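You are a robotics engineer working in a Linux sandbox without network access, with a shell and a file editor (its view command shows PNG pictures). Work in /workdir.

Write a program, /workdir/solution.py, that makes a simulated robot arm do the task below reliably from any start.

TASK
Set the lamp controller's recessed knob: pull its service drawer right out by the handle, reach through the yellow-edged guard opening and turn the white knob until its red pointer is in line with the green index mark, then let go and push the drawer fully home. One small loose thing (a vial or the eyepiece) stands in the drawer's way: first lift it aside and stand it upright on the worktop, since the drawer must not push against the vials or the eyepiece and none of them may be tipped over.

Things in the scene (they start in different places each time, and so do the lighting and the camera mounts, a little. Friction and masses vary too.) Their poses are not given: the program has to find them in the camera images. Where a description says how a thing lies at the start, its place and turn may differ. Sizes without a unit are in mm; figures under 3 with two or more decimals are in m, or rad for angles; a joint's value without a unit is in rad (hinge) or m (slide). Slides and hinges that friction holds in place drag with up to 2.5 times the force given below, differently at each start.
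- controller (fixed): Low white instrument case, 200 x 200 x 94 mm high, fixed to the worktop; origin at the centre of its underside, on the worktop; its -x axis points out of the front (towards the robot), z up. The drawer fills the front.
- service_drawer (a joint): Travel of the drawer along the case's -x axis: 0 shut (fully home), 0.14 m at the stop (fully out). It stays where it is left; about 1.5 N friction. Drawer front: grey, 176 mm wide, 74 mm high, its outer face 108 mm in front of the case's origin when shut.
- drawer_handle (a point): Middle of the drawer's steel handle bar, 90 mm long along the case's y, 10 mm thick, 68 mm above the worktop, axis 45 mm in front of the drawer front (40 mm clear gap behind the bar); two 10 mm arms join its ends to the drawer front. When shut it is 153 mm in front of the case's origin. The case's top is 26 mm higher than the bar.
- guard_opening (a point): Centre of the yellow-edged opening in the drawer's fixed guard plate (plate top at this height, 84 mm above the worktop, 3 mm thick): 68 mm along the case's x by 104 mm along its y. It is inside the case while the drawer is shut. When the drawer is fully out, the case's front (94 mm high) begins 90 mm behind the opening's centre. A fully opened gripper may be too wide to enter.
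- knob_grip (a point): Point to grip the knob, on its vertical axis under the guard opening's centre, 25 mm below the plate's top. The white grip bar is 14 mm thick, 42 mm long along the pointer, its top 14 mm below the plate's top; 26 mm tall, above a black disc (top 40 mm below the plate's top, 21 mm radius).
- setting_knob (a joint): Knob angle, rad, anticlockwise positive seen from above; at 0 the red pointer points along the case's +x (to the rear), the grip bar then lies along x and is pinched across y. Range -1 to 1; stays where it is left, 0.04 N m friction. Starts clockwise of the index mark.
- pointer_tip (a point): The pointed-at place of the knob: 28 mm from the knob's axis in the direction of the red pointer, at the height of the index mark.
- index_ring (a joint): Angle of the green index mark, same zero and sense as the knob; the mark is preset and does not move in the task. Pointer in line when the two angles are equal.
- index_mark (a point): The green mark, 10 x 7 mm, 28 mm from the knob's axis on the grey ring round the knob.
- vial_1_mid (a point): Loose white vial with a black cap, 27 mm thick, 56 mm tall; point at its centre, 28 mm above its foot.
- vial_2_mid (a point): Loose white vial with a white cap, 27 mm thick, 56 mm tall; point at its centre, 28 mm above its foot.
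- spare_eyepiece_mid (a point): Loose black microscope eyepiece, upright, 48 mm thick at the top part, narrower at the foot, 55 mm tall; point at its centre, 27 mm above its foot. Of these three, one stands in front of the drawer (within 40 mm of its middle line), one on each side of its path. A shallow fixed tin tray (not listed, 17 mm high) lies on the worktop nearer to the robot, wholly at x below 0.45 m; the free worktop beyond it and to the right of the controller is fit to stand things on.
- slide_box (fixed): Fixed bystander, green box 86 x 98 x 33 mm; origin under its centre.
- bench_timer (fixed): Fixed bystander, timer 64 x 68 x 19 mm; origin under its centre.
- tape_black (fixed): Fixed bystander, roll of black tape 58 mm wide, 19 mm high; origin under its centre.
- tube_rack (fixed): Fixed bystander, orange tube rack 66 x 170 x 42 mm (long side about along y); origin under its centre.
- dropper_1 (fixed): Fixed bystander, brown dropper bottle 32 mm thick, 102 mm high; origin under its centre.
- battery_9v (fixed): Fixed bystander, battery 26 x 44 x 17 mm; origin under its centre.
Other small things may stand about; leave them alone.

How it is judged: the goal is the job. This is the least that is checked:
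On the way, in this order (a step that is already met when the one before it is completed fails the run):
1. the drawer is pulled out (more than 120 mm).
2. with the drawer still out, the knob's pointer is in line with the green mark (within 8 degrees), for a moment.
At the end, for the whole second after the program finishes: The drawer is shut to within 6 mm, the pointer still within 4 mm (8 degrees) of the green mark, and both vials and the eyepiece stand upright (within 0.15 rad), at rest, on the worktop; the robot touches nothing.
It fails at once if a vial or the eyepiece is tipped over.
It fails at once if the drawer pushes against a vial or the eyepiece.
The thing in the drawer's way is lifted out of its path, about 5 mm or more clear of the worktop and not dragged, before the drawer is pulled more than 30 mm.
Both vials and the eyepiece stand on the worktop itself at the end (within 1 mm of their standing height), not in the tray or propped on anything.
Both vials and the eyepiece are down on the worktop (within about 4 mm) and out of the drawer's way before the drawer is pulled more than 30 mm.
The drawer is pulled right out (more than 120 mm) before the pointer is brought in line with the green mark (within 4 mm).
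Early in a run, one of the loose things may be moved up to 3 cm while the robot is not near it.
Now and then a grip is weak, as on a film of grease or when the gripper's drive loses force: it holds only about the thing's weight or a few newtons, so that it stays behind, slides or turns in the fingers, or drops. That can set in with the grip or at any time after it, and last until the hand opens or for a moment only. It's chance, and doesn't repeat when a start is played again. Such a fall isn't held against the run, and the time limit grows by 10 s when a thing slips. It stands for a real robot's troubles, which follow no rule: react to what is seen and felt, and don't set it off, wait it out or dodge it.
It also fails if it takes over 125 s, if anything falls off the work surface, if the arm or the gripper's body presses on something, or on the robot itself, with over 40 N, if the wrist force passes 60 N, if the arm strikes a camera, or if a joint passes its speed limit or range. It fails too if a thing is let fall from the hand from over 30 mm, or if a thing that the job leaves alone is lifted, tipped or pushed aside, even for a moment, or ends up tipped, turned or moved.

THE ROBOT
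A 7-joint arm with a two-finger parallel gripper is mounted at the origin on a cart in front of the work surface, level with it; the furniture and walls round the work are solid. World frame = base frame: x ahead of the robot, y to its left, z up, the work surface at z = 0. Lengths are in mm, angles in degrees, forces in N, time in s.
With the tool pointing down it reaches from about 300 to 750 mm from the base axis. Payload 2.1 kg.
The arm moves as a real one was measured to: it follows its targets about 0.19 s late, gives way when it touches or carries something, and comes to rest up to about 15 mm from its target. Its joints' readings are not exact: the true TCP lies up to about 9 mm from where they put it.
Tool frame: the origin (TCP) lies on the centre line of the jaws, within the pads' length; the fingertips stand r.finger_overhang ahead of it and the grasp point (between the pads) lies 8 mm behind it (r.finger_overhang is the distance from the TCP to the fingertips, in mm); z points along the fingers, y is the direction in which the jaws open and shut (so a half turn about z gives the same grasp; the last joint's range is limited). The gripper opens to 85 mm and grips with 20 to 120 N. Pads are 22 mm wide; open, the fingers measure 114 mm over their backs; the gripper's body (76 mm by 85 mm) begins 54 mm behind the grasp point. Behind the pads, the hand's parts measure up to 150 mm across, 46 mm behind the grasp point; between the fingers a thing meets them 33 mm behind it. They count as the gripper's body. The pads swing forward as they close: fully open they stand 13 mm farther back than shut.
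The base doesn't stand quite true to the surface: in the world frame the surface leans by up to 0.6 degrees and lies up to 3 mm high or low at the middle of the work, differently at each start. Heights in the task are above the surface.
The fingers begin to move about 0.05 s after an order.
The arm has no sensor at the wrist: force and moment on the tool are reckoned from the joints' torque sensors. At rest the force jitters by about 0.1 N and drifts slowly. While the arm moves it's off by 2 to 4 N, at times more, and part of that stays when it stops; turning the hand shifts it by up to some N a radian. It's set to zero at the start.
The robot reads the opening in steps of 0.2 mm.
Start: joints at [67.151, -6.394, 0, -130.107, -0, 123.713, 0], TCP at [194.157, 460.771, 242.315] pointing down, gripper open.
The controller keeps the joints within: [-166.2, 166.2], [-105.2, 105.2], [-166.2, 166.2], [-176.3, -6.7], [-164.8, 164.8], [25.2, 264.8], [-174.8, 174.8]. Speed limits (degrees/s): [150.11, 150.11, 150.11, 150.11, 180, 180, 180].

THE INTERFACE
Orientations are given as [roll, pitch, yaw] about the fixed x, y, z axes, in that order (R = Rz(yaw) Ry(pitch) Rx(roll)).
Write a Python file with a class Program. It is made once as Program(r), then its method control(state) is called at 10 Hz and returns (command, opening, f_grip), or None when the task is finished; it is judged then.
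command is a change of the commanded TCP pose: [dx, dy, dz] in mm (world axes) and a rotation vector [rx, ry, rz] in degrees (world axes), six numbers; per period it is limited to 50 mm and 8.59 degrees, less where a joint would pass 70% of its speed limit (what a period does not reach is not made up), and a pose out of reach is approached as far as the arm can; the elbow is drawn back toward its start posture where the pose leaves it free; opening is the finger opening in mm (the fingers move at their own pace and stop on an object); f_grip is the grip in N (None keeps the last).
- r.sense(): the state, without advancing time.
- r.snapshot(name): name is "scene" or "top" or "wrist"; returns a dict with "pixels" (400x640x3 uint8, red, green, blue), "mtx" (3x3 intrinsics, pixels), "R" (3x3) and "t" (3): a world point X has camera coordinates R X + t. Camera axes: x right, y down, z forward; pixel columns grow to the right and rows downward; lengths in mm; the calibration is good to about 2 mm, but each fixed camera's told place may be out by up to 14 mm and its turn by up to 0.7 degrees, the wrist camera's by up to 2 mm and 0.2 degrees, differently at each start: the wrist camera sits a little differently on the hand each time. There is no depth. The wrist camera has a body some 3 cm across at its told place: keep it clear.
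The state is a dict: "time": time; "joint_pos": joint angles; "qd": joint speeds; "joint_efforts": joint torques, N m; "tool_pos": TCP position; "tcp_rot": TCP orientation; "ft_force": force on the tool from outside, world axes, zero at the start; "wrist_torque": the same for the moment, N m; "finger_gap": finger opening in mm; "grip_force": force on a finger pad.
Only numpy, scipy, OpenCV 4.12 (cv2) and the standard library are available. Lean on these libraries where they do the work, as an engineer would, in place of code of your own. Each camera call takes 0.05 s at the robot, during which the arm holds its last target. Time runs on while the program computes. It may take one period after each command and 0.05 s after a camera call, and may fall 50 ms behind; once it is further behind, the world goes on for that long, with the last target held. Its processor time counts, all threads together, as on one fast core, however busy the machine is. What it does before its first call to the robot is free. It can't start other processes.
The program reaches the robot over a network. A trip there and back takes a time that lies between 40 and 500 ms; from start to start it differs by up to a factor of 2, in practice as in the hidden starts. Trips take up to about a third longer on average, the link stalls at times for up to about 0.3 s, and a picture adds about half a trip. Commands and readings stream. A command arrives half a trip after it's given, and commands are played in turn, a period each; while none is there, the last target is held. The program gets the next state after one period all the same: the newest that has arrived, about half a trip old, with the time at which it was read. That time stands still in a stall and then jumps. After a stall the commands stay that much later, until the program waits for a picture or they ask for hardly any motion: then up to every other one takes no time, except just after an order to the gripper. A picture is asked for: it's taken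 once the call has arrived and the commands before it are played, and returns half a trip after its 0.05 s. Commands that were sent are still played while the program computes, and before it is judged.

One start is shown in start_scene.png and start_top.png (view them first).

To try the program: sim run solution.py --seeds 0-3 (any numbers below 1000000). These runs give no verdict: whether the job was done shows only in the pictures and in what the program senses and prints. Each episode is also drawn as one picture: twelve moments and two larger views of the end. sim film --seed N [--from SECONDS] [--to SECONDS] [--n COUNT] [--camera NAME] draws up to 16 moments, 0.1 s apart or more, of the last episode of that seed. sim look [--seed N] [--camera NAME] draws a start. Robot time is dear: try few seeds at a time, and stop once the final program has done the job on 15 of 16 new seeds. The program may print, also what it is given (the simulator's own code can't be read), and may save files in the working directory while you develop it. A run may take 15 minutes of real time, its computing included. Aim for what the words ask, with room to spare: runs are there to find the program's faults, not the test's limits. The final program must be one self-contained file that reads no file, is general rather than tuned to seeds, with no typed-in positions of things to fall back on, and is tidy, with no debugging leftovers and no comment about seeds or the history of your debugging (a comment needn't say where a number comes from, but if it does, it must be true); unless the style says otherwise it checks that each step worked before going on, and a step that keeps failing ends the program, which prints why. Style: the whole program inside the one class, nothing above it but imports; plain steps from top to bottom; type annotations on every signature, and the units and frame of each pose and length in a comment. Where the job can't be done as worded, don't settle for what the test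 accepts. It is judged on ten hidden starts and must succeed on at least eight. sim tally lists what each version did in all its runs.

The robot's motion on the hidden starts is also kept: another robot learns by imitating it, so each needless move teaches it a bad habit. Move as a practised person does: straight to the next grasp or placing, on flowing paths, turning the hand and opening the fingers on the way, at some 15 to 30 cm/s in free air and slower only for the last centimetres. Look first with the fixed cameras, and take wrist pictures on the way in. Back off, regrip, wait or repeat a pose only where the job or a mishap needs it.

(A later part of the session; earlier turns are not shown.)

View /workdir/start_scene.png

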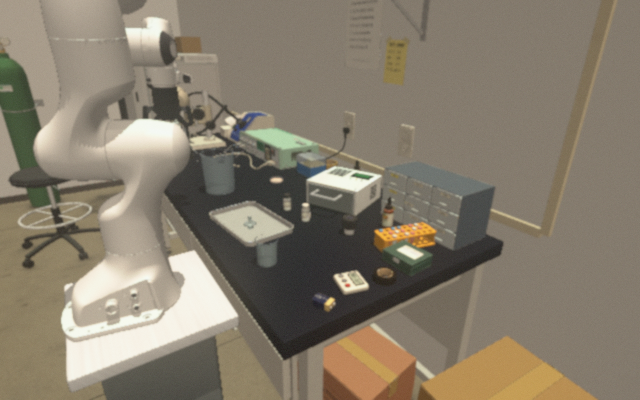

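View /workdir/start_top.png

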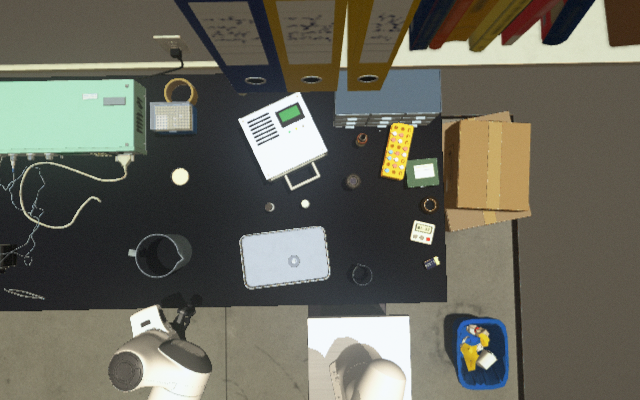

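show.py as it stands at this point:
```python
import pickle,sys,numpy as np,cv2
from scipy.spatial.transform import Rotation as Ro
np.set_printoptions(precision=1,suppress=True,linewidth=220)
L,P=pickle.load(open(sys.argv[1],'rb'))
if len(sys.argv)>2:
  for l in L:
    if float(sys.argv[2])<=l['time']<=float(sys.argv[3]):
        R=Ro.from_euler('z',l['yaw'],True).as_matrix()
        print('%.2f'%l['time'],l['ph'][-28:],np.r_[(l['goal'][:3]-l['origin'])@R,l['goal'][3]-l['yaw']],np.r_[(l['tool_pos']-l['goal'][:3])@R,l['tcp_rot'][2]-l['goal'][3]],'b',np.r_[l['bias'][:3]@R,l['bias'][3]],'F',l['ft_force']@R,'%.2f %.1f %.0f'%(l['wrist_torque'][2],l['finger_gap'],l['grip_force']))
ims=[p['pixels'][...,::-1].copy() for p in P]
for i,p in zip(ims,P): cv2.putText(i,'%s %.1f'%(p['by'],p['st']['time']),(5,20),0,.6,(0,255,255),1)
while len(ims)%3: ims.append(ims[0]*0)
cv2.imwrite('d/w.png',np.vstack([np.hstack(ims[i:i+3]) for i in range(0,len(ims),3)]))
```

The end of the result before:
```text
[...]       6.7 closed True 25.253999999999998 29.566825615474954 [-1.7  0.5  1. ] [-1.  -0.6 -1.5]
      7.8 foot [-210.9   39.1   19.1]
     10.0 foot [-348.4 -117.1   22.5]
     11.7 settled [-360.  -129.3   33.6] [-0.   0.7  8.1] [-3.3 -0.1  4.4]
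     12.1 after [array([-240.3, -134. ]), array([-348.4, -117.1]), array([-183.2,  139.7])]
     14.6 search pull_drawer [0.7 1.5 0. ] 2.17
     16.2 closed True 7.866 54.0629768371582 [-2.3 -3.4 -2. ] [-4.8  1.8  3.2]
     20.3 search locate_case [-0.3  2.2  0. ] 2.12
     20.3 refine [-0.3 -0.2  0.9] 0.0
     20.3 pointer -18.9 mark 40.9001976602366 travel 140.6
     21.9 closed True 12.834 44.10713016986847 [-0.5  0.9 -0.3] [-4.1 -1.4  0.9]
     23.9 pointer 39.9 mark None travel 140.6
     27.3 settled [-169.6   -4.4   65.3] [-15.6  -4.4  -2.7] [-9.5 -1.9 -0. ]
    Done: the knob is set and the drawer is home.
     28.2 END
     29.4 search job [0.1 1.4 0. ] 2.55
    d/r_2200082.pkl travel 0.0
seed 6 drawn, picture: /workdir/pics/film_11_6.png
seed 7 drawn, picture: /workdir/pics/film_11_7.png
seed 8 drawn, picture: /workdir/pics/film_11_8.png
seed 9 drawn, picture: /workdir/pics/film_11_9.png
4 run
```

View /workdir/pics/film_11_6.png

```bash
cd /workdir; python3 show.py d/r_2199964.pkl 4.5 29 | cut -c1-170
```

View /workdir/d/w.png

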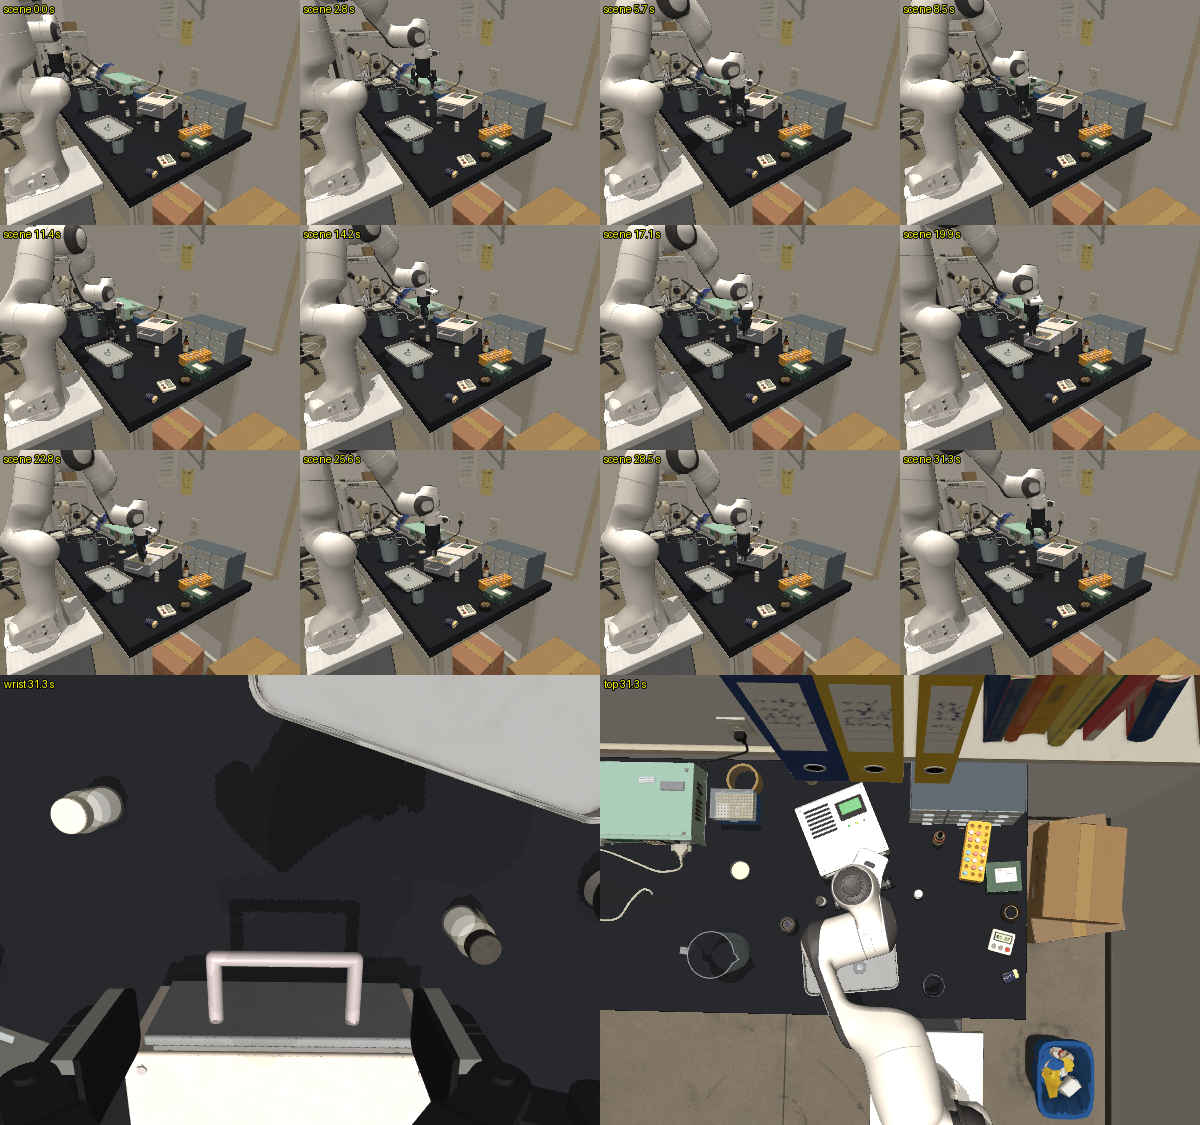

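```text
4.70 lear_the_way/pick/enter/move [-205.9   11.8   83.4    0. ] [-1.4 -1.2  6.7  0.1] b [-0.1  0.3 -0.1 -0.2] F [-0.5 -1.7 -0.2] 0.14 72.0 0
4.80 lear_the_way/pick/enter/move [-206.2   12.4   75.     0. ] [-0.8 -2.  15.   0.1] b [ 0.   0.3  0.  -0.2] F [-0.8 -1.7  0.1] 0.06 72.0 0
4.90 lear_the_way/pick/enter/move [-206.4   12.7   66.7    0. ] [-0.5 -2.5 23.4  0. ] b [ 0.1  0.4  0.2 -0.2] F [-0.8 -1.2  0.2] 0.02 72.0 0
5.00 lear_the_way/pick/enter/move [-206.4   12.7   59.7    0. ] [-0.4 -2.6 30.4  0. ] b [ 0.2  0.5  0.4 -0.2] F [-1.  -1.4  0.2] 0.01 72.0 0
5.12 lear_the_way/pick/enter/move [-206.4   12.7   52.7    0. ] [-0.  -1.9 37.3  0.1] b [ 0.2  0.5  0.3 -0.2] F [-0.7 -1.7  0.1] 0.09 72.0 0
5.21 lear_the_way/pick/enter/move [-206.4   12.7   45.8    0. ] [ 0.4 -1.5 43.2  0.1] b [ 0.2  0.5  0.3 -0.2] F [-1.  -1.7  0.9] 0.04 72.0 0
5.28 lear_the_way/pick/enter/move [-206.4   12.7   40.3    0. ] [ 0.6 -1.1 46.2  0.1] b [ 0.2  0.5  0.2 -0.2] F [-0.7 -1.4  1.2] 0.05 72.0 0
5.42 lear_the_way/pick/enter/move [-206.4   12.7   37.     0. ] [ 0.3 -0.6 40.6  0.1] b [ 0.2  0.5  0.2 -0.2] F [ 0.8 -1.2  1.4] 0.24 72.0 0
5.50 lear_the_way/pick/enter/move [-206.4   12.7   36.     0. ] [-0.1 -0.3 34.5  0.1] b [ 0.2  0.5  0.2 -0.2] F [-0.5 -1.7  1.9] 0.11 72.0 0
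5.61 /pick/close_on/close_on/hold [-206.4   12.7   36.     0. ] [-0.4 -0.1 25.2  0. ] b [ 0.2  0.5  0.2 -0.2] F [ 0.7 -2.   1. ] 0.33 72.0 0
5.72 /pick/close_on/close_on/hold [-206.4   12.7   36.     0. ] [-0.6 -0.  16.8  0. ] b [ 0.2  0.5  0.2 -0.2] F [ 0.4 -0.9  0.9] 0.17 72.0 0
5.79 /pick/close_on/close_on/hold [-206.4   12.7   36.     0. ] [-0.7 -0.1 11.6  0. ] b [ 0.2  0.5  0.2 -0.2] F [-0.9 -1.3  0.3] 0.04 72.0 0
5.91 /pick/close_on/close_on/hold [-206.4   12.7   36.     0. ] [-1.  -0.2  5.1 -0. ] b [ 0.2  0.5  0.2 -0.2] F [ 0.7 -1.6  0.2] 0.27 72.0 0
6.02 /pick/close_on/close_on/hold [-206.4   12.7   36.     0. ] [-1.3 -0.2  1.4  0. ] b [ 0.2  0.5  0.2 -0.2] F [ 0.  -1.  -0.2] 0.10 57.8 0
6.10 job/clear_the_way/pick/move [-206.4   12.7   37.2    0. ] [-1.2  0.2 -0.7  0. ] b [ 0.3  0.5  0.2 -0.2] F [-2.7 -2.  14.2] 0.14 46.0 29
6.21 job/clear_the_way/pick/move [-206.4   12.7   40.7    0. ] [-0.5  0.6 -3.8  0.1] b [ 0.3  0.4  0.2 -0.2] F [ 0.7 -1.5  0.2] 0.27 45.7 31
6.30 job/clear_the_way/pick/move [-206.4   12.7   46.5    0. ] [-0.5  1.2 -9.7  0. ] b [ 0.4  0.3  0.2 -0.2] F [ 0.9 -1.2  1. ] 0.24 45.7 31
6.42 job/clear_the_way/pick/move [-206.4   12.7   52.5    0. ] [ -0.3   1.6 -15.7  -0. ] b [ 0.4  0.1  0.1 -0.2] F [ 0.1 -1.5  1.7] 0.17 45.7 31
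6.53 job/clear_the_way/pick/move [-206.4   12.7   56.3    0. ] [ -0.3   1.6 -19.5  -0.1] b [ 0.4  0.   0.1 -0.2] F [-0.1 -1.4  0.6] 0.16 45.7 31
6.59 job/clear_the_way/pick/move [-206.4   12.7   57.8    0. ] [ -0.3   1.6 -20.9  -0.1] b [ 0.4 -0.1  0.1 -0.2] F [ 0.3 -1.3 -0.7] 0.20 45.7 31
6.66 job/clear_the_way/pick/move [-206.4   12.7   58.     0. ] [  0.    1.7 -20.6  -0.1] b [ 0.4 -0.2  0.1 -0.2] F [ 0.  -0.9 -1.3] 0.12 45.7 31
6.83 clear_the_way/put_aside/move [-206.7   15.4   58.     0. ] [  1.5  -0.9 -15.4  -0.1] b [ 0.2 -0.4 -0.3 -0.2] F [ 0.3 -1.4 -2. ] 0.19 45.7 31
7.35 clear_the_way/put_aside/move [-207.7   23.3   58.     0. ] [ 3.7 -9.1  3.4 -0.1] b [-0.1 -0.5 -0.6 -0.2] F [-0.2 -1.8 -0.5] 0.19 45.7 31
7.46 clear_the_way/put_aside/move [-209.4   36.5   58.     0. ] [  5.2 -22.3   3.4  -0.1] b [-0.2 -0.6 -0.8 -0.2] F [ 0.1 -1.8 -0.3] 0.20 45.7 31
7.52 clear_the_way/put_aside/move [-211.4   52.4   58.     0. ] [  7.2 -38.1   3.4  -0.1] b [-0.4 -0.7 -1.1 -0.1] F [ 0.1 -2.  -0.3] 0.22 45.7 31
7.66 clear_the_way/put_aside/move [-213.4   68.3   58.     0. ] [  9.3 -53.9   3.4  -0.1] b [-0.5 -0.8 -1.3 -0.1] F [ 0.3 -2.1 -0. ] 0.28 45.7 31
7.76 clear_the_way/put_aside/move [-215.4   84.1   58.     0. ] [ 10.9 -68.9   3.1  -0.1] b [-0.7 -0.8 -1.5 -0.1] F [ 0.7 -2.4 -0.4] 0.28 45.7 31
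7.79 clear_the_way/put_aside/move [-217.2  100.    58.     0. ] [ 12.4 -83.9   2.8  -0.1] b [-0.8 -0.8 -1.7 -0.1] F [ 0.5 -2.6 -0.2] 0.29 45.7 31
7.92 clear_the_way/put_aside/move [-217.4  115.7   58.     0. ] [ 10.9 -93.    1.3  -0.3] b [-0.8 -0.8 -1.7 -0.1] F [ 0.1 -2.9 -0.5] 0.27 45.7 31
8.03 clear_the_way/put_aside/move [-215.4  131.2   58.     0. ] [  6.9 -96.7   0.3  -0.4] b [-0.8 -0.8 -1.6 -0.1] F [-0.2 -2.7 -0.9] 0.18 45.7 31
8.13 clear_the_way/put_aside/move [-211.2  146.4   58.     0. ] [  0.8 -97.2  -0.1  -0.5] b [-0.8 -0.8 -1.6 -0.1] F [-1.  -2.9 -0.7] 0.14 45.7 31
8.20 clear_the_way/put_aside/move [-206.1  161.6   58.     0. ] [  -5.6 -101.1   -0.1   -0.4] b [-0.8 -0.8 -1.6 -0.1] F [-0.1 -1.9  0.3] 0.17 45.7 31
8.35 clear_the_way/put_aside/move [-201.1  176.8   58.     0. ] [-13.9 -89.8  -0.   -0.3] b [-0.8 -0.8 -1.6 -0.1] F [ 0.5 -2.  -0.4] 0.34 45.7 31
8.46 clear_the_way/put_aside/move [-196.  192.   58.    0.] [-20.5 -87.9  -0.1  -0.2] b [-0.8 -0.8 -1.6 -0.1] F [-0.8 -1.5 -0.9] 0.07 45.7 31
8.54 clear_the_way/put_aside/move [-191.   207.1   58.     0. ] [-26.  -91.2   0.1  -0.2] b [-0.8 -0.8 -1.6 -0.1] F [ 0.1 -2.  -0.3] 0.31 45.7 31
8.65 clear_the_way/put_aside/move [-186.2  221.5   58.     0. ] [-29.2 -90.4   0.3  -0.2] b [-0.8 -0.8 -1.6 -0.1] F [-0.1 -1.5 -0.8] 0.19 45.7 31
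8.73 clear_the_way/put_aside/move [-182.5  232.4   58.     0. ] [-29.9 -89.4   0.2  -0.2] b [-0.8 -0.8 -1.6 -0.1] F [-0.3 -2.2  0.3] 0.21 45.7 31
8.85 clear_the_way/put_aside/move [-180.6  238.3   58.     0. ] [-26.3 -78.1  -0.3  -0.2] b [-0.8 -0.8 -1.6 -0.1] F [-1.  -2.7  0.3] 0.18 45.7 31
8.95 clear_the_way/put_aside/move [-180.  240.   58.    0.] [-21.8 -65.   -0.8  -0.2] b [-0.8 -0.8 -1.6 -0.1] F [ 0.6 -0.6 -0.1] 0.17 45.7 31
9.06 _way/put_aside/set_down/move [-180.   240.    56.8    0. ] [-16.4 -49.   -0.1  -0.2] b [-0.8 -0.8 -1.6 -0.1] F [ 0.9 -2.4 -0.3] 0.40 45.7 31
9.60 _way/put_aside/set_down/move [-180.   240.    53.6    0. ] [-1.6  3.3  3.4  0.3] b [-0.8 -0.8 -1.6 -0.1] F [ 0.7 -2.3  0.1] 0.37 45.7 31
9.68 _way/put_aside/set_down/move [-180.  240.   49.    0.] [-1.4  3.3  8.   0.3] b [-0.8 -0.8 -1.6 -0.1] F [ 0.4 -2.3  0.2] 0.34 45.7 31
9.80 _way/put_aside/set_down/move [-180.   240.    44.5    0. ] [-1.5  3.3 12.5  0.3] b [-0.8 -0.8 -1.6 -0.1] F [ 0.5 -2.7  0. ] 0.34 45.7 31
9.89 _way/put_aside/set_down/move [-180.   240.    41.1    0. ] [-1.5  3.3 15.9  0.3] b [-0.8 -0.8 -1.6 -0.1] F [ 0.3 -2.5 -0.1] 0.32 45.7 31
9.95 _way/put_aside/set_down/move [-180.   240.    38.3    0. ] [-1.5  3.2 18.6  0.3] b [-0.8 -0.8 -1.6 -0.1] F [ 0.4 -2.1 -0. ] 0.31 45.7 31
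10.10 _way/put_aside/set_down/move [-180.   240.    36.2    0. ] [-2.2  3.  18.6  0.2] b [-0.8 -0.8 -1.6 -0.1] F [ 0.  -0.6  0.9] 0.09 45.7 31
10.20 _way/put_aside/set_down/move [-180.   240.    35.1    0. ] [-2.5  3.  16.6  0.2] b [-0.8 -0.8 -1.6 -0.1] F [ 0.3 -1.8  1.1] 0.25 45.7 31
10.28 _way/put_aside/set_down/move [-180.   240.    34.8    0. ] [-2.7  2.9 13.9  0.2] b [-0.8 -0.8 -1.6 -0.1] F [ 0.8 -2.   0.2] 0.34 45.7 31
10.40 /set_down/settle/settle/hold [-180.   240.    34.8    0. ] [-3.   2.9  9.   0.2] b [-0.8 -0.8 -1.6 -0.1] F [-1.1 -1.6  0.4] 0.04 45.7 31
10.48 /set_down/settle/settle/hold [-180.   240.    34.8    0. ] [-3.1  2.9  6.   0.2] b [-0.8 -0.8 -1.6 -0.1] F [ 0.7 -1.1  0.6] 0.24 45.7 31
10.48 /set_down/settle/settle/hold [-180.   240.    34.8    0. ] [-3.1  2.9  6.   0.2] b [-0.8 -0.8 -1.6 -0.1] F [ 0.7 -1.1  0.6] 0.24 45.7 31
10.70 /set_down/settle/settle/hold [-180.   240.    34.8    0. ] [-2.4  2.7  2.6  0.2] b [-0.8 -0.8 -1.6 -0.1] F [-1.9 -1.   4.2] -0.06 45.7 31
10.73 /set_down/settle/settle/hold [-180.   240.    34.8    0. ] [-2.3  2.7  2.6  0.2] b [-0.8 -0.8 -1.6 -0.1] F [-1.8 -0.7  3.9] -0.05 45.7 31
10.90 /set_down/settle/settle/hold [-180.   240.    34.8    0. ] [-2.2  2.7  2.6  0.2] b [-0.8 -0.8 -1.6 -0.1] F [-1.9 -0.9  3.2] -0.07 45.7 31
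11.00 /set_down/settle/settle/hold [-180.   240.    34.8    0. ] [-2.2  2.7  2.6  0.2] b [-0.8 -0.8 -1.6 -0.1] F [-1.9 -0.8  3.1] -0.07 45.7 31
11.08 _way/put_aside/set_down/move [-180.   240.    34.3    0. ] [-2.2  2.7  3.1  0.2] b [-0.8 -0.8 -1.6 -0.1] F [-1.8 -0.9  3.1] -0.05 45.7 31
11.18 _way/put_aside/set_down/move [-180.   240.    33.1    0. ] [-2.1  2.6  4.2  0.2] b [-0.8 -0.8 -1.6 -0.1] F [-1.8 -0.8  2.9] -0.06 45.7 31
11.28 _way/put_aside/set_down/move [-180.   240.    31.8    0. ] [-2.   2.6  5.6  0.2] b [-0.8 -0.8 -1.6 -0.1] F [-1.4 -0.9  3. ] 0.00 45.7 31
11.38 _way/put_aside/set_down/move [-180.   240.    30.9    0. ] [-1.9  2.5  6.4  0.1] b [-0.8 -0.8 -1.6 -0.1] F [-1.5 -0.9  2.9] -0.01 45.7 31
11.50 _way/put_aside/set_down/move [-180.   240.    30.8    0. ] [-1.9  2.5  6.6  0.1] b [-0.8 -0.8 -1.6 -0.1] F [-1.4 -0.9  2.9] -0.01 45.7 31
11.58 /set_down/settle/settle/hold [-180.   240.    30.8    0. ] [-1.9  2.5  6.6  0.1] b [-0.8 -0.8 -1.6 -0.1] F [-1.4 -1.   3.1] 0.01 45.7 31
11.69 /set_down/settle/settle/hold [-180.   240.    30.8    0. ] [-1.8  2.5  6.5  0.1] b [-0.8 -0.8 -1.6 -0.1] F [-1.6 -1.2  3.7] 0.02 45.7 31
11.80 /set_down/settle/settle/hold [-180.   240.    30.8    0. ] [-1.8  2.5  6.5  0.1] b [-0.8 -0.8 -1.6 -0.1] F [-1.8 -1.1  4.6] 0.02 45.7 31
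11.90 /set_down/settle/settle/hold [-180.   240.    30.8    0. ] [-1.7  2.5  6.5  0.1] b [-0.8 -0.8 -1.6 -0.1] F [-1.8 -1.   4.2] -0.01 45.7 31
11.94 /set_down/settle/settle/hold [-180.   240.    30.8    0. ] [-1.6  2.5  6.5  0.1] b [-0.8 -0.8 -1.6 -0.1] F [-2.  -1.2  5.1] 0.03 45.7 31
12.09 /set_down/settle/settle/hold [-180.   240.    30.8    0. ] [-1.5  2.5  6.5  0.1] b [-0.8 -0.8 -1.6 -0.1] F [-2.1 -0.9  5.3] -0.00 45.7 31
12.20 e_way/put_aside/release/hold [-180.   240.    30.8    0. ] [-1.5  2.5  6.5  0.1] b [-0.8 -0.8 -1.6 -0.1] F [-2.1 -0.9  5.2] -0.01 45.7 31
12.22 job/pull_drawer/move [-180.   240.    35.1    0. ] [-1.5  2.5  2.2  0.1] b [-0.6 -0.9 -1.9 -0.1] F [-2.1 -0.9  5.2] -0.01 45.7 31
12.83 job/pull_drawer/move [-180.   240.    48.1    0. ] [ -2.2   0.5 -17.9   0. ] b [-0.4 -0.9 -1.8 -0.1] F [ 0.5 -1.5 -0.4] 0.24 72.0 0
12.93 job/pull_drawer/move [-179.9  239.5   69.2   -0.2] [ -2.4   0.9 -39.8   0.2] b [-0.2 -0.9 -1.6 -0.1] F [ 0.4 -0.9  0. ] 0.18 72.0 0
13.03 job/pull_drawer/move [-179.5  235.2   90.3   -1.8] [ -2.8   5.3 -60.9   1.8] b [-0.1 -1.  -1.5 -0.1] F [ 0.5 -1.  -0.1] 0.18 72.0 0
13.12 job/pull_drawer/move [-178.2  224.2  103.8   -5.9] [ -3.5  16.4 -74.    5.9] b [ 0.  -1.  -1.4 -0.1] F [ 0.2 -1.4 -0.4] 0.20 72.0 0
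13.22 job/pull_drawer/move [-176.3  207.1  110.2  -12.3] [ -4.1  34.  -78.7  12.3] b [-0.  -1.1 -1.4 -0.1] F [ 0.8 -1.7 -0.4] 0.28 72.0 0
13.32 job/pull_drawer/move [-174.   187.1  113.4  -19.8] [ -5.6  54.1 -76.8  19.8] b [-0.1 -1.2 -1.5 -0.1] F [ 0.3 -1.9 -2.4] 0.26 72.0 0
13.43 job/pull_drawer/move [-171.8  167.1  116.5  -27.3] [ -7.3  73.1 -66.1  27.1] b [-0.2 -1.2 -1.6 -0. ] F [-0.1 -1.2 -1.6] 0.17 72.0 0
13.53 job/pull_drawer/move [-169.5  147.1  119.7  -34.8] [ -8.6  90.5 -50.1  33.1] b [-0.2 -1.2 -1.6 -0. ] F [-0.4 -2.2 -0.9] 0.28 70.6 0
13.63 job/pull_drawer/move [-167.3  127.1  122.9  -42.3] [ -9.3 104.6 -31.6  37.3] b [-0.2 -1.2 -1.6 -0. ] F [ 0.6 -1.1  0.6] 0.31 56.5 0
13.73 job/pull_drawer/move [-165.   107.1  126.   -49.8] [ -8.7 113.8 -16.6  39.7] b [-0.2 -1.2 -1.6 -0. ] F [ 0.6 -1.3  0.6] 0.33 41.4 0
13.77 job/pull_drawer/move [-162.8   87.1  129.2  -57.3] [ -9.9 129.  -15.4  45.2] b [-0.2 -1.2 -1.6 -0. ] F [-0.8 -0.5  1.5] 0.06 36.4 0
13.93 job/pull_drawer/move [-160.5   67.1  132.4  -64.8] [ -8.8 119.5  -9.5  41.9] b [-0.2 -1.2 -1.6 -0. ] F [-0.3 -2.  -0.1] 0.32 33.9 0
14.03 job/pull_drawer/move [-158.3   47.1  135.5  -72.3] [ -9.9 118.  -12.7  42.7] b [-0.2 -1.2 -1.6 -0. ] F [-1.1 -2.8  0.3] 0.31 33.9 0
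14.13 job/pull_drawer/move [-156.1   27.6  138.6  -79.7] [-11.6 120.  -16.   43.7] b [-0.2 -1.2 -1.6 -0. ] F [-0.7 -2.3 -0.5] 0.39 33.9 0
14.22 job/pull_drawer/move [-154.3   11.9  141.1  -85.5] [-12.3 119.1 -17.3  43.1] b [-0.2 -1.2 -1.6 -0. ] F [-1.  -2.1  0.1] 0.35 33.9 0
14.33 job/pull_drawer/move [-153.3    2.8  142.5  -88.9] [-12.1 106.9 -16.1  38.6] b [-0.2 -1.2 -1.6 -0. ] F [ 0.3 -2.4 -0.5] 0.46 33.9 0
14.43 job/pull_drawer/move [-153.    0.  143.  -90.] [-11.7  91.2 -13.8  32.8] b [-0.2 -1.2 -1.6 -0. ] F [-2.3 -3.   0. ] 0.58 33.9 0
14.53 job/pull_drawer/enter/move [-152.4    0.5  140.3  -90. ] [-11.1  70.8  -8.2  25.4] b [ 0.2 -0.9 -2.4 -0.1] F [-2.  -3.9  0.5] 0.75 33.9 0
15.17 job/pull_drawer/enter/move [-152.5    0.5  132.3  -90. ] [-4.1 -3.  18.4  0.5] b [ 0.6 -0.6 -3.1 -0.2] F [-2.4 -4.1  0.1] 0.84 33.9 0
15.28 job/pull_drawer/enter/move [-152.6    0.3  119.   -90. ] [-4.1 -2.8 31.1  0.3] b [ 0.9 -0.3 -3.7 -0.2] F [-2.3 -4.2  0.2] 0.85 33.9 0
15.35 job/pull_drawer/enter/move [-152.8    0.1  104.3  -90. ] [-4.  -2.7 45.4  0.2] b [ 1.3 -0.1 -4.1 -0.2] F [-2.1 -4.5  0.5] 0.85 33.9 0
15.48 job/pull_drawer/enter/move [-152.9    0.    92.4  -90. ] [-4.  -2.6 56.1  0.1] b [ 1.6  0.1 -4.4 -0.2] F [-2.4 -4.2  0.9] 0.83 33.9 0
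15.57 job/pull_drawer/enter/move [-153.     0.    83.6  -90. ] [-4.2 -2.  61.2  0.1] b [ 1.9  0.2 -4.3 -0.2] F [-3.  -4.1  1.2] 0.89 33.9 0
15.68 job/pull_drawer/enter/move [-153.    -0.    76.7  -90. ] [-3.4 -0.8 61.6  0.1] b [ 2.1  0.3 -4.2 -0.2] F [-2.3 -3.7  1.5] 0.78 33.9 0
15.77 job/pull_drawer/enter/move [-153.    -0.    71.6  -90. ] [-2.1 -0.  58.4  0.1] b [ 2.3  0.2 -4.1 -0.2] F [-2.3 -3.7  0.1] 0.77 33.9 0
15.85 job/pull_drawer/enter/move [-153.    -0.    68.8  -90. ] [-1.1  0.  51.3  0. ] b [ 2.3  0.2 -4.  -0.2] F [-1.7 -4.4  0.6] 0.81 33.9 0
15.94 job/pull_drawer/enter/move [-153.   -0.   68.  -90.] [-0.6 -0.3 39.1 -0.1] b [ 2.2  0.2 -3.9 -0.2] F [-2.7 -4.   0.9] 0.87 33.9 0
16.02 rawer/close_on/close_on/hold [-153.   -0.   68.  -90.] [-0.7 -0.7 27.  -0.1] b [ 2.2  0.2 -3.9 -0.2] F [-3.1 -4.4  1. ] 0.98 33.9 0
16.18 rawer/close_on/close_on/hold [-153.   -0.   68.  -90.] [-0.6 -1.   9.5 -0.1] b [ 2.2  0.2 -3.9 -0.2] F [-2.7 -4.4  0.7] 0.92 33.9 0
16.29 rawer/close_on/close_on/hold [-153.   -0.   68.  -90.] [-0.5 -0.9  1.1 -0.1] b [ 2.2  0.2 -3.9 -0.2] F [-2.9 -4.8  0. ] 0.99 33.9 0
16.38 rawer/close_on/close_on/hold [-153.   -0.   68.  -90.] [-0.4 -0.7 -2.4 -0.1] b [ 2.2  0.2 -3.9 -0.2] F [-2.9 -4.2  0.7] 0.91 33.5 0
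16.47 rawer/close_on/close_on/hold [-153.   -0.   68.  -90.] [-0.2 -0.1 -4.2 -0.1] b [ 2.2  0.2 -3.9 -0.2] F [-2.3 -4.8  0.9] 0.93 20.7 0
16.54 rawer/close_on/close_on/hold [-153.   -0.   68.  -90.] [-0.7  0.5 -4.6  0. ] b [ 2.2  0.2 -3.9 -0.2] F [-19.6  -6.2  17.2] 0.86 9.5 10
16.62 job/pull_drawer/move [-155.7    0.    68.   -90. ] [ 1.5  0.5 -4.4 -0. ] b [ 2.2  0.2 -3.9 -0.2] F [-4.4 -4.1  2.7] 0.77 8.1 54
16.79 job/pull_drawer/move [-163.7    0.    68.   -90. ] [ 9.5  0.5 -4.5 -0. ] b [ 2.2  0.2 -3.9 -0.2] F [-3.9 -4.5  3.1] 0.82 8.1 54
16.88 job/pull_drawer/move [-177.   -0.   68.  -90.] [22.8  0.5 -4.5 -0. ] b [ 2.2  0.2 -3.9 -0.2] F [-3.4 -4.5  2.8] 0.83 8.1 54
16.99 job/pull_drawer/move [-193.   -0.   68.  -90.] [38.8  0.5 -4.5 -0. ] b [ 2.2  0.2 -3.9 -0.2] F [-3.2 -4.6  2.5] 0.81 8.1 54
17.05 job/pull_drawer/move [-209.   -0.   68.  -90.] [54.8  0.5 -4.4 -0. ] b [ 2.2  0.2 -3.9 -0.2] F [-2.8 -4.7  0.6] 0.81 8.1 54
17.05 job/pull_drawer/move [-225.   -0.   68.  -90.] [70.8  0.5 -4.4 -0. ] b [ 2.2  0.2 -3.9 -0.2] F [-2.8 -4.7  0.6] 0.81 8.1 54
17.28 job/pull_drawer/move [-241.   -0.   68.  -90.] [86.2  0.6 -4.4 -0.1] b [ 2.2  0.2 -3.9 -0.2] F [ 1.8 -3.9 -3.9] 0.79 8.1 53
17.39 job/pull_drawer/move [-257.    0.   68.  -90.] [97.6  0.8 -4.3 -0.1] b [ 2.2  0.2 -3.9 -0.2] F [ 1.9 -4.4 -3.9] 0.72 8.1 53
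17.48 job/pull_drawer/move [-271.5   -0.    68.   -90. ] [106.4   0.9  -4.3  -0.1] b [ 2.2  0.2 -3.9 -0.2] F [ 2.5 -4.2 -4.5] 0.78 8.1 53
17.59 job/pull_drawer/move [-283.   -0.   68.  -90.] [107.5   1.1  -4.3  -0. ] b [ 2.2  0.2 -3.9 -0.2] F [ 2.  -4.  -5.2] 0.85 8.1 53
17.68 job/pull_drawer/move [-291.5   -0.    68.   -90. ] [104.9   1.3  -4.2  -0. ] b [ 2.2  0.2 -3.9 -0.2] F [ 2.  -4.1 -4.8] 0.85 8.1 53
17.77 job/pull_drawer/move [-298.2   -0.    68.   -90. ] [96.2  1.6 -4.2 -0. ] b [ 2.2  0.2 -3.9 -0.2] F [ 1.9 -3.7 -4.7] 0.82 8.1 53
17.85 job/pull_drawer/move [-303.3    0.    68.   -90. ] [89.   1.8 -4.1 -0. ] b [ 2.2  0.2 -3.9 -0.2] F [ 2.2 -2.4 -4.4] 0.60 8.1 53
17.96 job/pull_drawer/move [-306.2    0.    68.   -90. ] [73.7  2.2 -4.   0. ] b [ 2.2  0.2 -3.9 -0.2] F [ 1.4 -3.1 -5.7] 0.78 8.1 53
18.08 job/pull_drawer/move [-307.    0.   68.  -90.] [54.5  2.7 -3.9  0. ] b [ 2.2  0.2 -3.9 -0.2] F [ 1.4 -2.9 -4.9] 0.72 8.1 53
18.18 job/pull_drawer/move [-305.3    0.    68.   -90. ] [38.9  3.  -3.8  0.1] b [ 2.2  0.2 -3.9 -0.2] F [ 2.1 -2.4 -2.2] 0.54 8.1 53
18.23 job/pull_drawer/move [-302.    0.   68.  -90.] [29.6  3.1 -3.8  0.1] b [ 2.2  0.2 -3.9 -0.2] F [ 0.8 -2.7 -3.1] 0.71 8.1 53
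18.32 job/pull_drawer/move [-298.7   -0.    68.   -90. ] [17.2  3.3 -3.8  0.1] b [ 2.2  0.2 -3.9 -0.2] F [ 0.7 -3.1 -3.5] 0.76 8.1 53
18.50 job/pull_drawer/move [-297.    0.   68.  -90.] [ 3.7  3.6 -3.7  0. ] b [ 2.2  0.2 -3.9 -0.2] F [ 0.4 -3.2 -2.5] 0.84 8.1 53
18.57 job/pull_drawer/release/hold [-297.    0.   68.  -90.] [ 2.4  3.7 -3.8  0. ] b [ 2.2  0.2 -3.9 -0.2] F [-0.1 -3.1  5.1] 0.80 8.1 54
18.67 job/pull_drawer/release/hold [-297.    0.   68.  -90.] [ 2.4  3.7 -3.8  0. ] b [ 2.2  0.2 -3.9 -0.2] F [ 1.8 -3.1 -0.6] 0.79 8.1 54
18.78 job/pull_drawer/release/hold [-297.    0.   68.  -90.] [ 2.5  3.7 -3.7  0. ] b [ 2.2  0.2 -3.9 -0.2] F [ 0.8 -3.4 -1. ] 0.80 8.1 54
18.89 job/pull_drawer/move [-297.     0.    72.3  -90. ] [ 2.5  3.7 -8.   0. ] b [ 1.8 -0.2 -3.6 -0.2] F [-0.6 -3.7 -1. ] 0.85 8.1 54
18.97 job/pull_drawer/move [-297.     0.    85.3  -90. ] [  2.6   3.7 -21.    0. ] b [ 1.6 -0.5 -3.2 -0.2] F [-1.5 -3.6 -0.3] 0.85 8.1 54
19.04 job/pull_drawer/move [-294.9    0.   103.1  -88.8] [  0.7   3.5 -39.2  -1.2] b [ 1.4 -0.8 -2.9 -0.2] F [-2.3 -3.7 -0.1] 0.80 17.6 0
19.19 job/pull_drawer/move [-288.8    0.   117.6  -85. ] [ -4.7   2.5 -53.   -5. ] b [ 1.1 -0.9 -2.7 -0.2] F [-1.3 -3.7  0.2] 0.65 30.0 0
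19.28 job/pull_drawer/move [-278.5    0.   124.3  -78.8] [-14.6   2.2 -59.4 -11.3] b [ 0.9 -1.  -2.5 -0.2] F [-1.3 -3.8  0.4] 0.66 30.0 0
19.35 job/pull_drawer/move [-266.1    0.   127.2  -71.2] [-26.9   2.1 -62.2 -18.8] b [ 0.6 -1.1 -2.3 -0.2] F [-1.4 -3.7  0.4] 0.67 30.0 0
19.49 job/pull_drawer/move [-253.8    0.   130.1  -63.8] [-39.1   2.1 -62.3 -26.3] b [ 0.3 -1.2 -2.5 -0.2] F [-2.3 -4.2 -1. ] 0.85 30.0 0
19.57 job/pull_drawer/move [-241.4   -0.   133.   -56.3] [-51.8   2.  -59.6 -33.7] b [ 0.1 -1.3 -2.6 -0.2] F [-2.9 -4.5 -1.3] 0.95 30.0 0
19.67 job/pull_drawer/move [-229.1    0.   135.9  -48.8] [-63.4   1.8 -51.8 -40.3] b [ 0.1 -1.3 -2.6 -0.2] F [-2.5 -3.5 -0.3] 0.73 30.0 0
19.79 job/pull_drawer/move [-216.8    0.   138.8  -41.2] [-70.7   1.3 -35.8 -44. ] b [ 0.1 -1.3 -2.6 -0.2] F [-2.6 -4.   0.4] 0.80 30.0 0
19.89 job/pull_drawer/move [-205.1    0.   141.5  -34.2] [-74.4   0.9 -26.8 -45.9] b [ 0.1 -1.3 -2.6 -0.2] F [-2.1 -3.5  1. ] 0.71 30.0 0
19.98 job/pull_drawer/move [-196.2    0.   143.6  -28.8] [-75.5   0.8 -22.1 -46. ] b [ 0.1 -1.3 -2.6 -0.2] F [-2.6 -4.   0.6] 0.84 30.0 0
20.08 job/pull_drawer/move [-191.4    0.   144.7  -25.8] [-69.2   0.7 -17.7 -41.4] b [ 0.1 -1.3 -2.6 -0.2] F [-2.5 -3.7  0.5] 0.77 30.0 0
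20.15 job/pull_drawer/move [-190.    0.  145.  -25.] [-63.2   0.6 -16.1 -37.3] b [ 0.1 -1.3 -2.6 -0.2] F [-1.4 -2.9  0.8] 0.59 30.0 0
20.15 job/set_knob/enter/move [-190.    -2.   141.7  -26. ] [-63.1   0.5 -13.4 -36.4] b [ 0.1 -1.2 -2.4  0. ] F [-1.4 -2.9  0.8] 0.59 30.0 0
20.91 job/set_knob/enter/move [-190.2   -1.5  133.8  -28.8] [ 1.4 -1.1  9.1  2.4] b [-0.  -1.2 -2.2  0.1] F [-0.9 -2.9 -0.4] 0.39 30.0 0
21.00 job/set_knob/enter/move [-190.4   -0.8  121.5  -32.7] [ 1.8 -1.6 21.5  6.6] b [-0.2 -1.2 -2.1  0.2] F [-1.1 -2.9 -0.3] 0.38 30.0 0
21.11 job/set_knob/enter/move [-190.5   -0.3  109.2  -36. ] [ 1.8 -2.1 33.8 10.1] b [-0.3 -1.1 -2.   0.3] F [-1.1 -3.4 -0.6] 0.47 30.0 0
21.18 job/set_knob/enter/move [-190.6   -0.    99.9  -37.5] [ 1.9 -2.3 43.1 11.6] b [-0.4 -1.1 -2.   0.3] F [-0.9 -3.3 -0.7] 0.46 30.0 0
21.31 job/set_knob/enter/move [-190.6    0.    92.5  -37.7] [ 1.8 -2.3 50.1 11.5] b [-0.4 -1.1 -2.   0.3] F [-0.4 -3.6  0. ] 0.54 30.0 0
21.42 job/set_knob/enter/move [-190.6    0.    85.5  -37.7] [ 1.2 -2.3 54.6  9.7] b [-0.4 -1.1 -2.1  0.4] F [-1.  -2.9  2. ] 0.41 30.0 0
21.52 job/set_knob/enter/move [-190.6    0.    78.5  -37.7] [ 0.6 -2.3 55.7  7. ] b [-0.4 -1.  -2.1  0.6] F [ 0.2 -2.8  1.6] 0.48 30.0 0
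21.60 job/set_knob/enter/move [-190.6    0.    72.   -37.7] [-0.  -2.1 54.1  4.5] b [-0.4 -0.9 -2.2  0.7] F [ 0.6 -3.9  1.1] 0.66 30.0 0
21.73 job/set_knob/enter/move [-190.6    0.    67.1  -37.7] [-1.  -1.2 43.8  1.9] b [-0.2 -0.9 -2.2  0.7] F [-1.3 -2.9  1.2] 0.47 30.0 0
21.82 job/set_knob/enter/move [-190.6    0.    64.7  -37.7] [-1.5 -0.5 35.6  1. ] b [-0.1 -0.8 -2.2  0.6] F [ 0.1 -1.8  0.2] 0.36 30.0 0
21.91 job/set_knob/enter/move [-190.6    0.    64.   -37.7] [-1.6 -0.5 27.3  0.8] b [ 0.  -0.8 -2.2  0.5] F [-0.2 -2.5  0.8] 0.40 30.0 0
21.99 _knob/close_on/close_on/hold [-190.6    0.    64.   -37.7] [-1.4 -0.5 20.8  0.8] b [ 0.  -0.8 -2.2  0.5] F [-0.1 -2.7 -0.1] 0.46 30.0 0
22.12 _knob/close_on/close_on/hold [-190.6    0.    64.   -37.7] [-1.1 -0.6 12.1  0.8] b [ 0.  -0.8 -2.2  0.5] F [-1.2 -2.6  1.4] 0.43 30.0 0
22.19 _knob/close_on/close_on/hold [-190.6    0.    64.   -37.7] [-1.  -0.7  8.3  0.8] b [ 0.  -0.8 -2.2  0.5] F [-0.2 -2.3  1.3] 0.41 30.0 0
22.31 _knob/close_on/close_on/hold [-190.6    0.    64.   -37.7] [-1.  -0.7  2.5  0.8] b [ 0.  -0.8 -2.2  0.5] F [-0.9 -2.4  0.2] 0.39 30.0 0
22.43 _knob/close_on/close_on/hold [-190.6    0.    64.   -37.7] [-1.1 -0.6 -1.2  0.6] b [ 0.  -0.8 -2.2  0.5] F [-0.3 -2.   1.7] 0.52 16.8 2
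22.50 job/set_knob/move [-190.6    0.    64.   -36.5] [ 0.1  0.5 -1.  -0.7] b [ 0.  -0.8 -2.2  0.5] F [-1.3 -1.9  2.2] 0.49 12.8 45
22.62 job/set_knob/move [-190.6    0.    64.   -32.7] [ 0.1  0.5 -1.  -4.5] b [ 0.  -0.8 -2.2  0.5] F [-1.6 -3.2  1.1] 0.44 12.8 44
22.68 job/set_knob/move [-190.6    0.    64.   -26.5] [  0.1   0.5  -1.  -10.7] b [ 0.  -0.8 -2.2  0.5] F [-1.5 -3.2  1. ] 0.42 12.8 44
22.82 job/set_knob/move [-190.6    0.    64.   -19. ] [  0.1   0.5  -1.  -18.3] b [ 0.  -0.8 -2.2  0.5] F [-1.6 -3.2  1.2] 0.41 12.8 45
22.93 job/set_knob/move [-190.6    0.    64.   -11.5] [  0.1   0.5  -1.  -25.7] b [ 0.  -0.8 -2.2  0.5] F [-1.7 -3.2  1.3] 0.40 12.8 45
23.00 job/set_knob/move [-190.6    0.    64.    -4. ] [  0.1   0.5  -1.  -32.7] b [ 0.  -0.8 -2.2  0.5] F [-1.4 -2.8  2. ] 0.32 12.8 45
23.08 job/set_knob/move [-190.6    0.    64.     3.5] [  0.1   0.5  -1.  -38.5] b [ 0.  -0.8 -2.2  0.5] F [-0.6 -3.   2. ] 0.49 12.8 44
23.23 job/set_knob/move [-190.6    0.    64.    10.2] [  0.2   0.7  -1.  -38.9] b [ 0.  -0.8 -2.2  0.5] F [-0.  -4.1  2.1] 0.47 12.8 44
23.32 job/set_knob/move [-190.6    0.    64.    14.7] [  0.2   0.8  -1.  -37.3] b [ 0.  -0.8 -2.2  0.5] F [ 0.8 -3.5 -1. ] 0.38 12.8 44
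23.42 job/set_knob/move [-190.6    0.    64.    16.8] [  0.3   0.9  -1.  -33. ] b [ 0.  -0.8 -2.2  0.5] F [ 0.6 -2.1  0.1] 0.22 12.8 44
23.49 job/set_knob/move [-190.6    0.    64.    17.2] [  0.3   0.9  -1.  -28. ] b [ 0.  -0.8 -2.2  0.5] F [-1.2 -1.9  0.3] 0.02 12.8 44
23.62 job/set_knob/hold [-190.6    0.    64.    17.2] [  0.3   1.1  -1.  -18.3] b [ 0.  -0.8 -2.2  0.5] F [-0.1 -2.3  1.4] 0.17 12.8 44
23.73 job/set_knob/hold [-190.6    0.    64.    17.2] [  0.3   1.1  -1.  -11.6] b [ 0.  -0.8 -2.2  0.5] F [-0.7 -0.5 -0.3] -0.12 12.8 44
23.82 job/set_knob/release/hold [-190.6    0.    64.    17.2] [ 0.3  1.2 -1.1 -6.7] b [ 0.  -0.8 -2.2  0.5] F [ 0.5  0.5 -0.8] -0.01 12.8 44
23.92 job/set_knob/release/hold [-190.6    0.    64.    17.2] [ 0.3  1.2 -1.1 -3.1] b [ 0.  -0.8 -2.2  0.5] F [ 0.2 -1.5 -1.1] 0.09 12.8 44
24.01 job/shut_drawer/move [-190.6    0.    68.3   17.2] [ 0.3  1.3 -5.4 -1.3] b [ 0.  -0.8 -2.2  0.5] F [ 0.9 -0.7 -0.3] 0.13 12.8 44
24.56 job/shut_drawer/move [-190.6    0.    81.3   17.2] [  1.5   1.1 -17.8   0.1] b [ 0.  -0.8 -2.2  0.5] F [-0.1 -2.1 -0. ] 0.12 26.1 0
24.65 job/shut_drawer/move [-194.3    0.    99.3   16.7] [  5.2   1.1 -35.8   0.6] b [ 0.  -0.8 -2.2  0.5] F [ 0.  -2.2  0. ] 0.16 26.1 0
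24.76 job/shut_drawer/move [-205.9    0.   113.7   15.2] [ 16.9   1.1 -50.1   2.1] b [ 0.  -0.8 -2.2  0.5] F [-0.2 -2.  -0.1] 0.11 26.1 0
24.86 job/shut_drawer/move [-226.3   -0.   119.3   12.6] [ 37.7   1.  -55.3   4.7] b [ 0.  -0.8 -2.2  0.5] F [-0.4 -2.3  0.4] 0.08 26.1 0
24.94 job/shut_drawer/move [-251.6   -0.   120.     9.4] [ 63.8   0.9 -54.8   7.9] b [ 0.  -0.8 -2.2  0.5] F [-0.2 -1.5  0.3] 0.04 26.1 0
25.03 job/shut_drawer/move [-277.6   -0.   120.     6.1] [ 89.8   0.6 -51.4  11.3] b [ 0.  -0.8 -2.2  0.5] F [-0.2 -0.8 -0.6] 0.01 26.1 0
25.16 job/shut_drawer/move [-300.8   -0.   118.3    3.2] [112.   -0.1 -37.1  14.1] b [ 0.  -0.8 -2.2  0.5] F [ 1.  -0.1 -1.6] 0.06 26.1 0
25.26 job/shut_drawer/move [-316.8   -0.   112.1    1.1] [124.9  -0.3 -13.9  15.2] b [ 0.  -0.8 -2.2  0.5] F [ 1.7 -0.4 -0.4] 0.12 26.1 0
25.34 job/shut_drawer/move [-324.1   -0.   100.6    0.2] [125.8  -0.5  12.3  14.6] b [ 0.  -0.8 -2.2  0.5] F [ 2.4 -1.4  0.2] 0.29 15.1 0
25.46 job/shut_drawer/move [-324.5   -0.    86.6    0. ] [104.9  -0.7  40.6  11.8] b [ 0.  -0.8 -2.2  0.5] F [ 1.9 -1.7  1.8] 0.31 0.2 0
25.56 job/shut_drawer/move [-319.7   -0.    75.4    0. ] [73.5 -0.8 56.8  8.9] b [ 0.  -0.8 -2.2  0.5] F [ 1.3 -0.2  0.8] 0.17 0.0 0
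25.65 job/shut_drawer/move [-309.6   -0.    69.6    0. ] [38.1 -0.8 63.   6.4] b [ 0.  -0.8 -2.2  0.5] F [ 0.4 -1.4  0.2] 0.30 0.0 0
25.75 job/shut_drawer/move [-295.1    0.    68.     0. ] [ 1.3 -0.8 61.6  4.1] b [ 0.  -0.8 -2.2  0.5] F [-0.6 -2.2  1.9] 0.27 0.0 0
25.84 job/shut_drawer/move [-279.1    0.    68.     0. ] [-29.9  -0.8  54.    2.6] b [ 0.  -0.8 -2.2  0.5] F [-0.1 -1.2  1.7] 0.25 0.0 0
25.93 job/shut_drawer/move [-263.1   -0.    68.     0. ] [-54.9  -0.6  43.4   1.7] b [ 0.  -0.8 -2.2  0.5] F [-1.4 -1.2  0.2] 0.05 0.0 0
26.01 job/shut_drawer/move [-247.1   -0.    68.     0. ] [-75.1   0.   32.    1.2] b [ 0.  -0.8 -2.2  0.5] F [-1.1 -1.6 -0.1] 0.21 0.0 0
26.17 job/shut_drawer/move [-231.1   -0.    68.     0. ] [-87.9   0.7  11.3   0.8] b [ 0.  -0.8 -2.2  0.5] F [-0.2 -1.4 -0.7] 0.24 0.0 0
26.25 job/shut_drawer/move [-215.1    0.    68.     0. ] [-98.3   1.    3.3   0.7] b [ 0.  -0.8 -2.2  0.5] F [-0.6 -1.9 -0.1] 0.23 0.0 0
26.36 job/shut_drawer/move [-200.    0.   68.    0.] [-100.7    0.9   -1.8    0.6] b [ 0.  -0.8 -2.2  0.5] F [-3.2 -1.9  1.6] 0.22 -0.0 1
26.43 job/shut_drawer/move [-187.1   -0.    68.     0. ] [-102.6    0.8   -2.4    0.5] b [ 0.  -0.8 -2.2  0.5] F [-3.4 -1.3  1.6] 0.10 0.0 2
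26.49 job/shut_drawer/move [-177.3   -0.    68.     0. ] [-103.8    0.6   -2.5    0.5] b [ 0.  -0.8 -2.2  0.5] F [-4.4 -2.7  1.3] 0.10 0.0 2
26.64 job/shut_drawer/move [-169.6   -0.    68.     0. ] [-88.5   0.1  -2.6   0.5] b [ 0.  -0.8 -2.2  0.5] F [-3.4 -2.4  0.7] 0.16 0.0 2
26.76 job/shut_drawer/move [-162.9   -0.    68.     0. ] [-76.9  -0.3  -2.8   0.5] b [ 0.  -0.8 -2.2  0.5] F [-3.7 -2.7  1.3] 0.18 0.0 2
26.85 job/shut_drawer/move [-157.7    0.    68.     0. ] [-67.8  -0.6  -2.9   0.5] b [ 0.  -0.8 -2.2  0.5] F [-4.8 -1.5  1.7] -0.14 0.0 2
26.91 job/shut_drawer/move [-154.9    0.    68.     0. ] [-61.8  -0.8  -3.    0.5] b [ 0.  -0.8 -2.2  0.5] F [-4.3 -2.4  1.2] 0.01 0.0 2
27.06 job/shut_drawer/move [-154.   -0.   68.    0.] [-42.4  -1.2  -3.1   0.5] b [ 0.  -0.8 -2.2  0.5] F [-3.7 -2.7  1. ] 0.04 0.0 2
27.12 ut_drawer/settle/settle/hold [-154.   -0.   68.    0.] [-35.   -1.3  -3.2   0.5] b [ 0.  -0.8 -2.2  0.5] F [-3.2 -3.2  0.1] 0.13 0.0 2
27.24 ut_drawer/settle/settle/hold [-154.   -0.   68.    0.] [-24.5  -1.5  -3.2   0.5] b [ 0.  -0.8 -2.2  0.5] F [-2.9 -1.7  1.1] 0.03 0.0 2
27.36 ut_drawer/settle/settle/hold [-154.   -0.   68.    0.] [-16.5  -1.6  -3.3   0.5] b [ 0.  -0.8 -2.2  0.5] F [-3.5 -2.8  0.5] 0.04 0.0 2
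27.44 ut_drawer/settle/settle/hold [-154.   -0.   68.    0.] [-15.7  -1.7  -3.3   0.5] b [ 0.  -0.8 -2.2  0.5] F [-6.3 -3.5 -0.4] 0.18 0.0 3
27.54 ut_drawer/settle/settle/hold [-154.   -0.   68.    0.] [-15.7  -1.7  -3.2   0.5] b [ 0.  -0.8 -2.2  0.5] F [-6.6 -2.7 -0. ] 0.17 0.0 3
27.66 ut_drawer/settle/settle/hold [-154.   -0.   68.    0.] [-15.7  -1.8  -3.2   0.5] b [ 0.  -0.8 -2.2  0.5] F [-6.9 -2.7  1.3] 0.20 0.0 4
27.72 ut_drawer/settle/settle/hold [-154.   -0.   68.    0.] [-15.7  -1.8  -3.2   0.5] b [ 0.  -0.8 -2.2  0.5] F [-7.  -2.5  1. ] 0.17 0.0 4
27.84 job/shut_drawer/move [-156.7    0.    68.     0. ] [-13.   -1.8  -3.2   0.5] b [ 0.  -0.8 -2.2  0.5] F [-7.1 -2.2  1. ] 0.15 0.0 3
27.95 job/shut_drawer/move [-164.7   -0.    68.     0. ] [-5.  -1.8 -3.2  0.5] b [ 0.  -0.8 -2.2  0.5] F [-7.1 -2.3  1. ] 0.16 0.0 3
28.02 job/shut_drawer/move [-175.7   -0.    70.5    0. ] [ 6.  -1.8 -5.7  0.5] b [ 0.  -0.8 -2.2  0.5] F [-7.1 -2.1  1. ] 0.15 0.0 3
28.14 job/shut_drawer/move [-184.6   -0.    78.1    0. ] [ 15.   -1.8 -13.4   0.5] b [ 0.  -0.8 -2.2  0.5] F [-7.1 -2.   1.1] 0.15 0.0 3
28.26 job/shut_drawer/move [-188.7   -0.    91.1    0. ] [ 19.   -1.8 -26.3   0.5] b [ 0.  -0.8 -2.2  0.5] F [-7.  -1.9  1. ] 0.15 0.0 3
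28.36 job/shut_drawer/move [-189.9    0.   104.7    0. ] [ 20.2  -1.8 -39.9   0.5] b [ 0.  -0.8 -2.2  0.5] F [-5.3 -2.1 -0.4] 0.17 0.0 3
28.41 job/shut_drawer/move [-190.7   -0.   113.8    0. ] [ 20.9  -1.8 -49.    0.5] b [ 0.  -0.8 -2.2  0.5] F [-4.5 -2.  -0.9] 0.17 0.0 2
28.55 job/shut_drawer/move [-191.    -0.   117.5    0. ] [ 20.6  -1.6 -51.6   0.5] b [ 0.  -0.8 -2.2  0.5] F [ 0.2 -2.  -0.8] 0.21 0.0 0
28.64 job/shut_drawer/move [-191.   -0.  118.    0.] [ 17.4  -1.5 -48.7   0.5] b [ 0.  -0.8 -2.2  0.5] F [ 0.1 -1.8 -1.4] 0.25 0.0 0
28.74 move [-192.2    1.6  122.9    0.1] [ 13.   -2.1 -46.1   0.4] b [-0.1 -0.6 -2.4  0.5] F [ 0.1 -1.7 -1.3] 0.24 0.0 0
28.83 move [-193.6    1.7  135.8    0.1] [ 10.8  -3.  -49.8   0.2] b [-0.5 -0.3 -2.5  0.4] F [-0.2 -1.8 -1.2] 0.20 0.0 0
28.95 move [-195.9    1.9  157.4    0.3] [ 10.6  -3.8 -56.7   0. ] b [-1.  -0.  -2.5  0.4] F [ 0.5 -1.1 -0.8] 0.21 0.0 0
```

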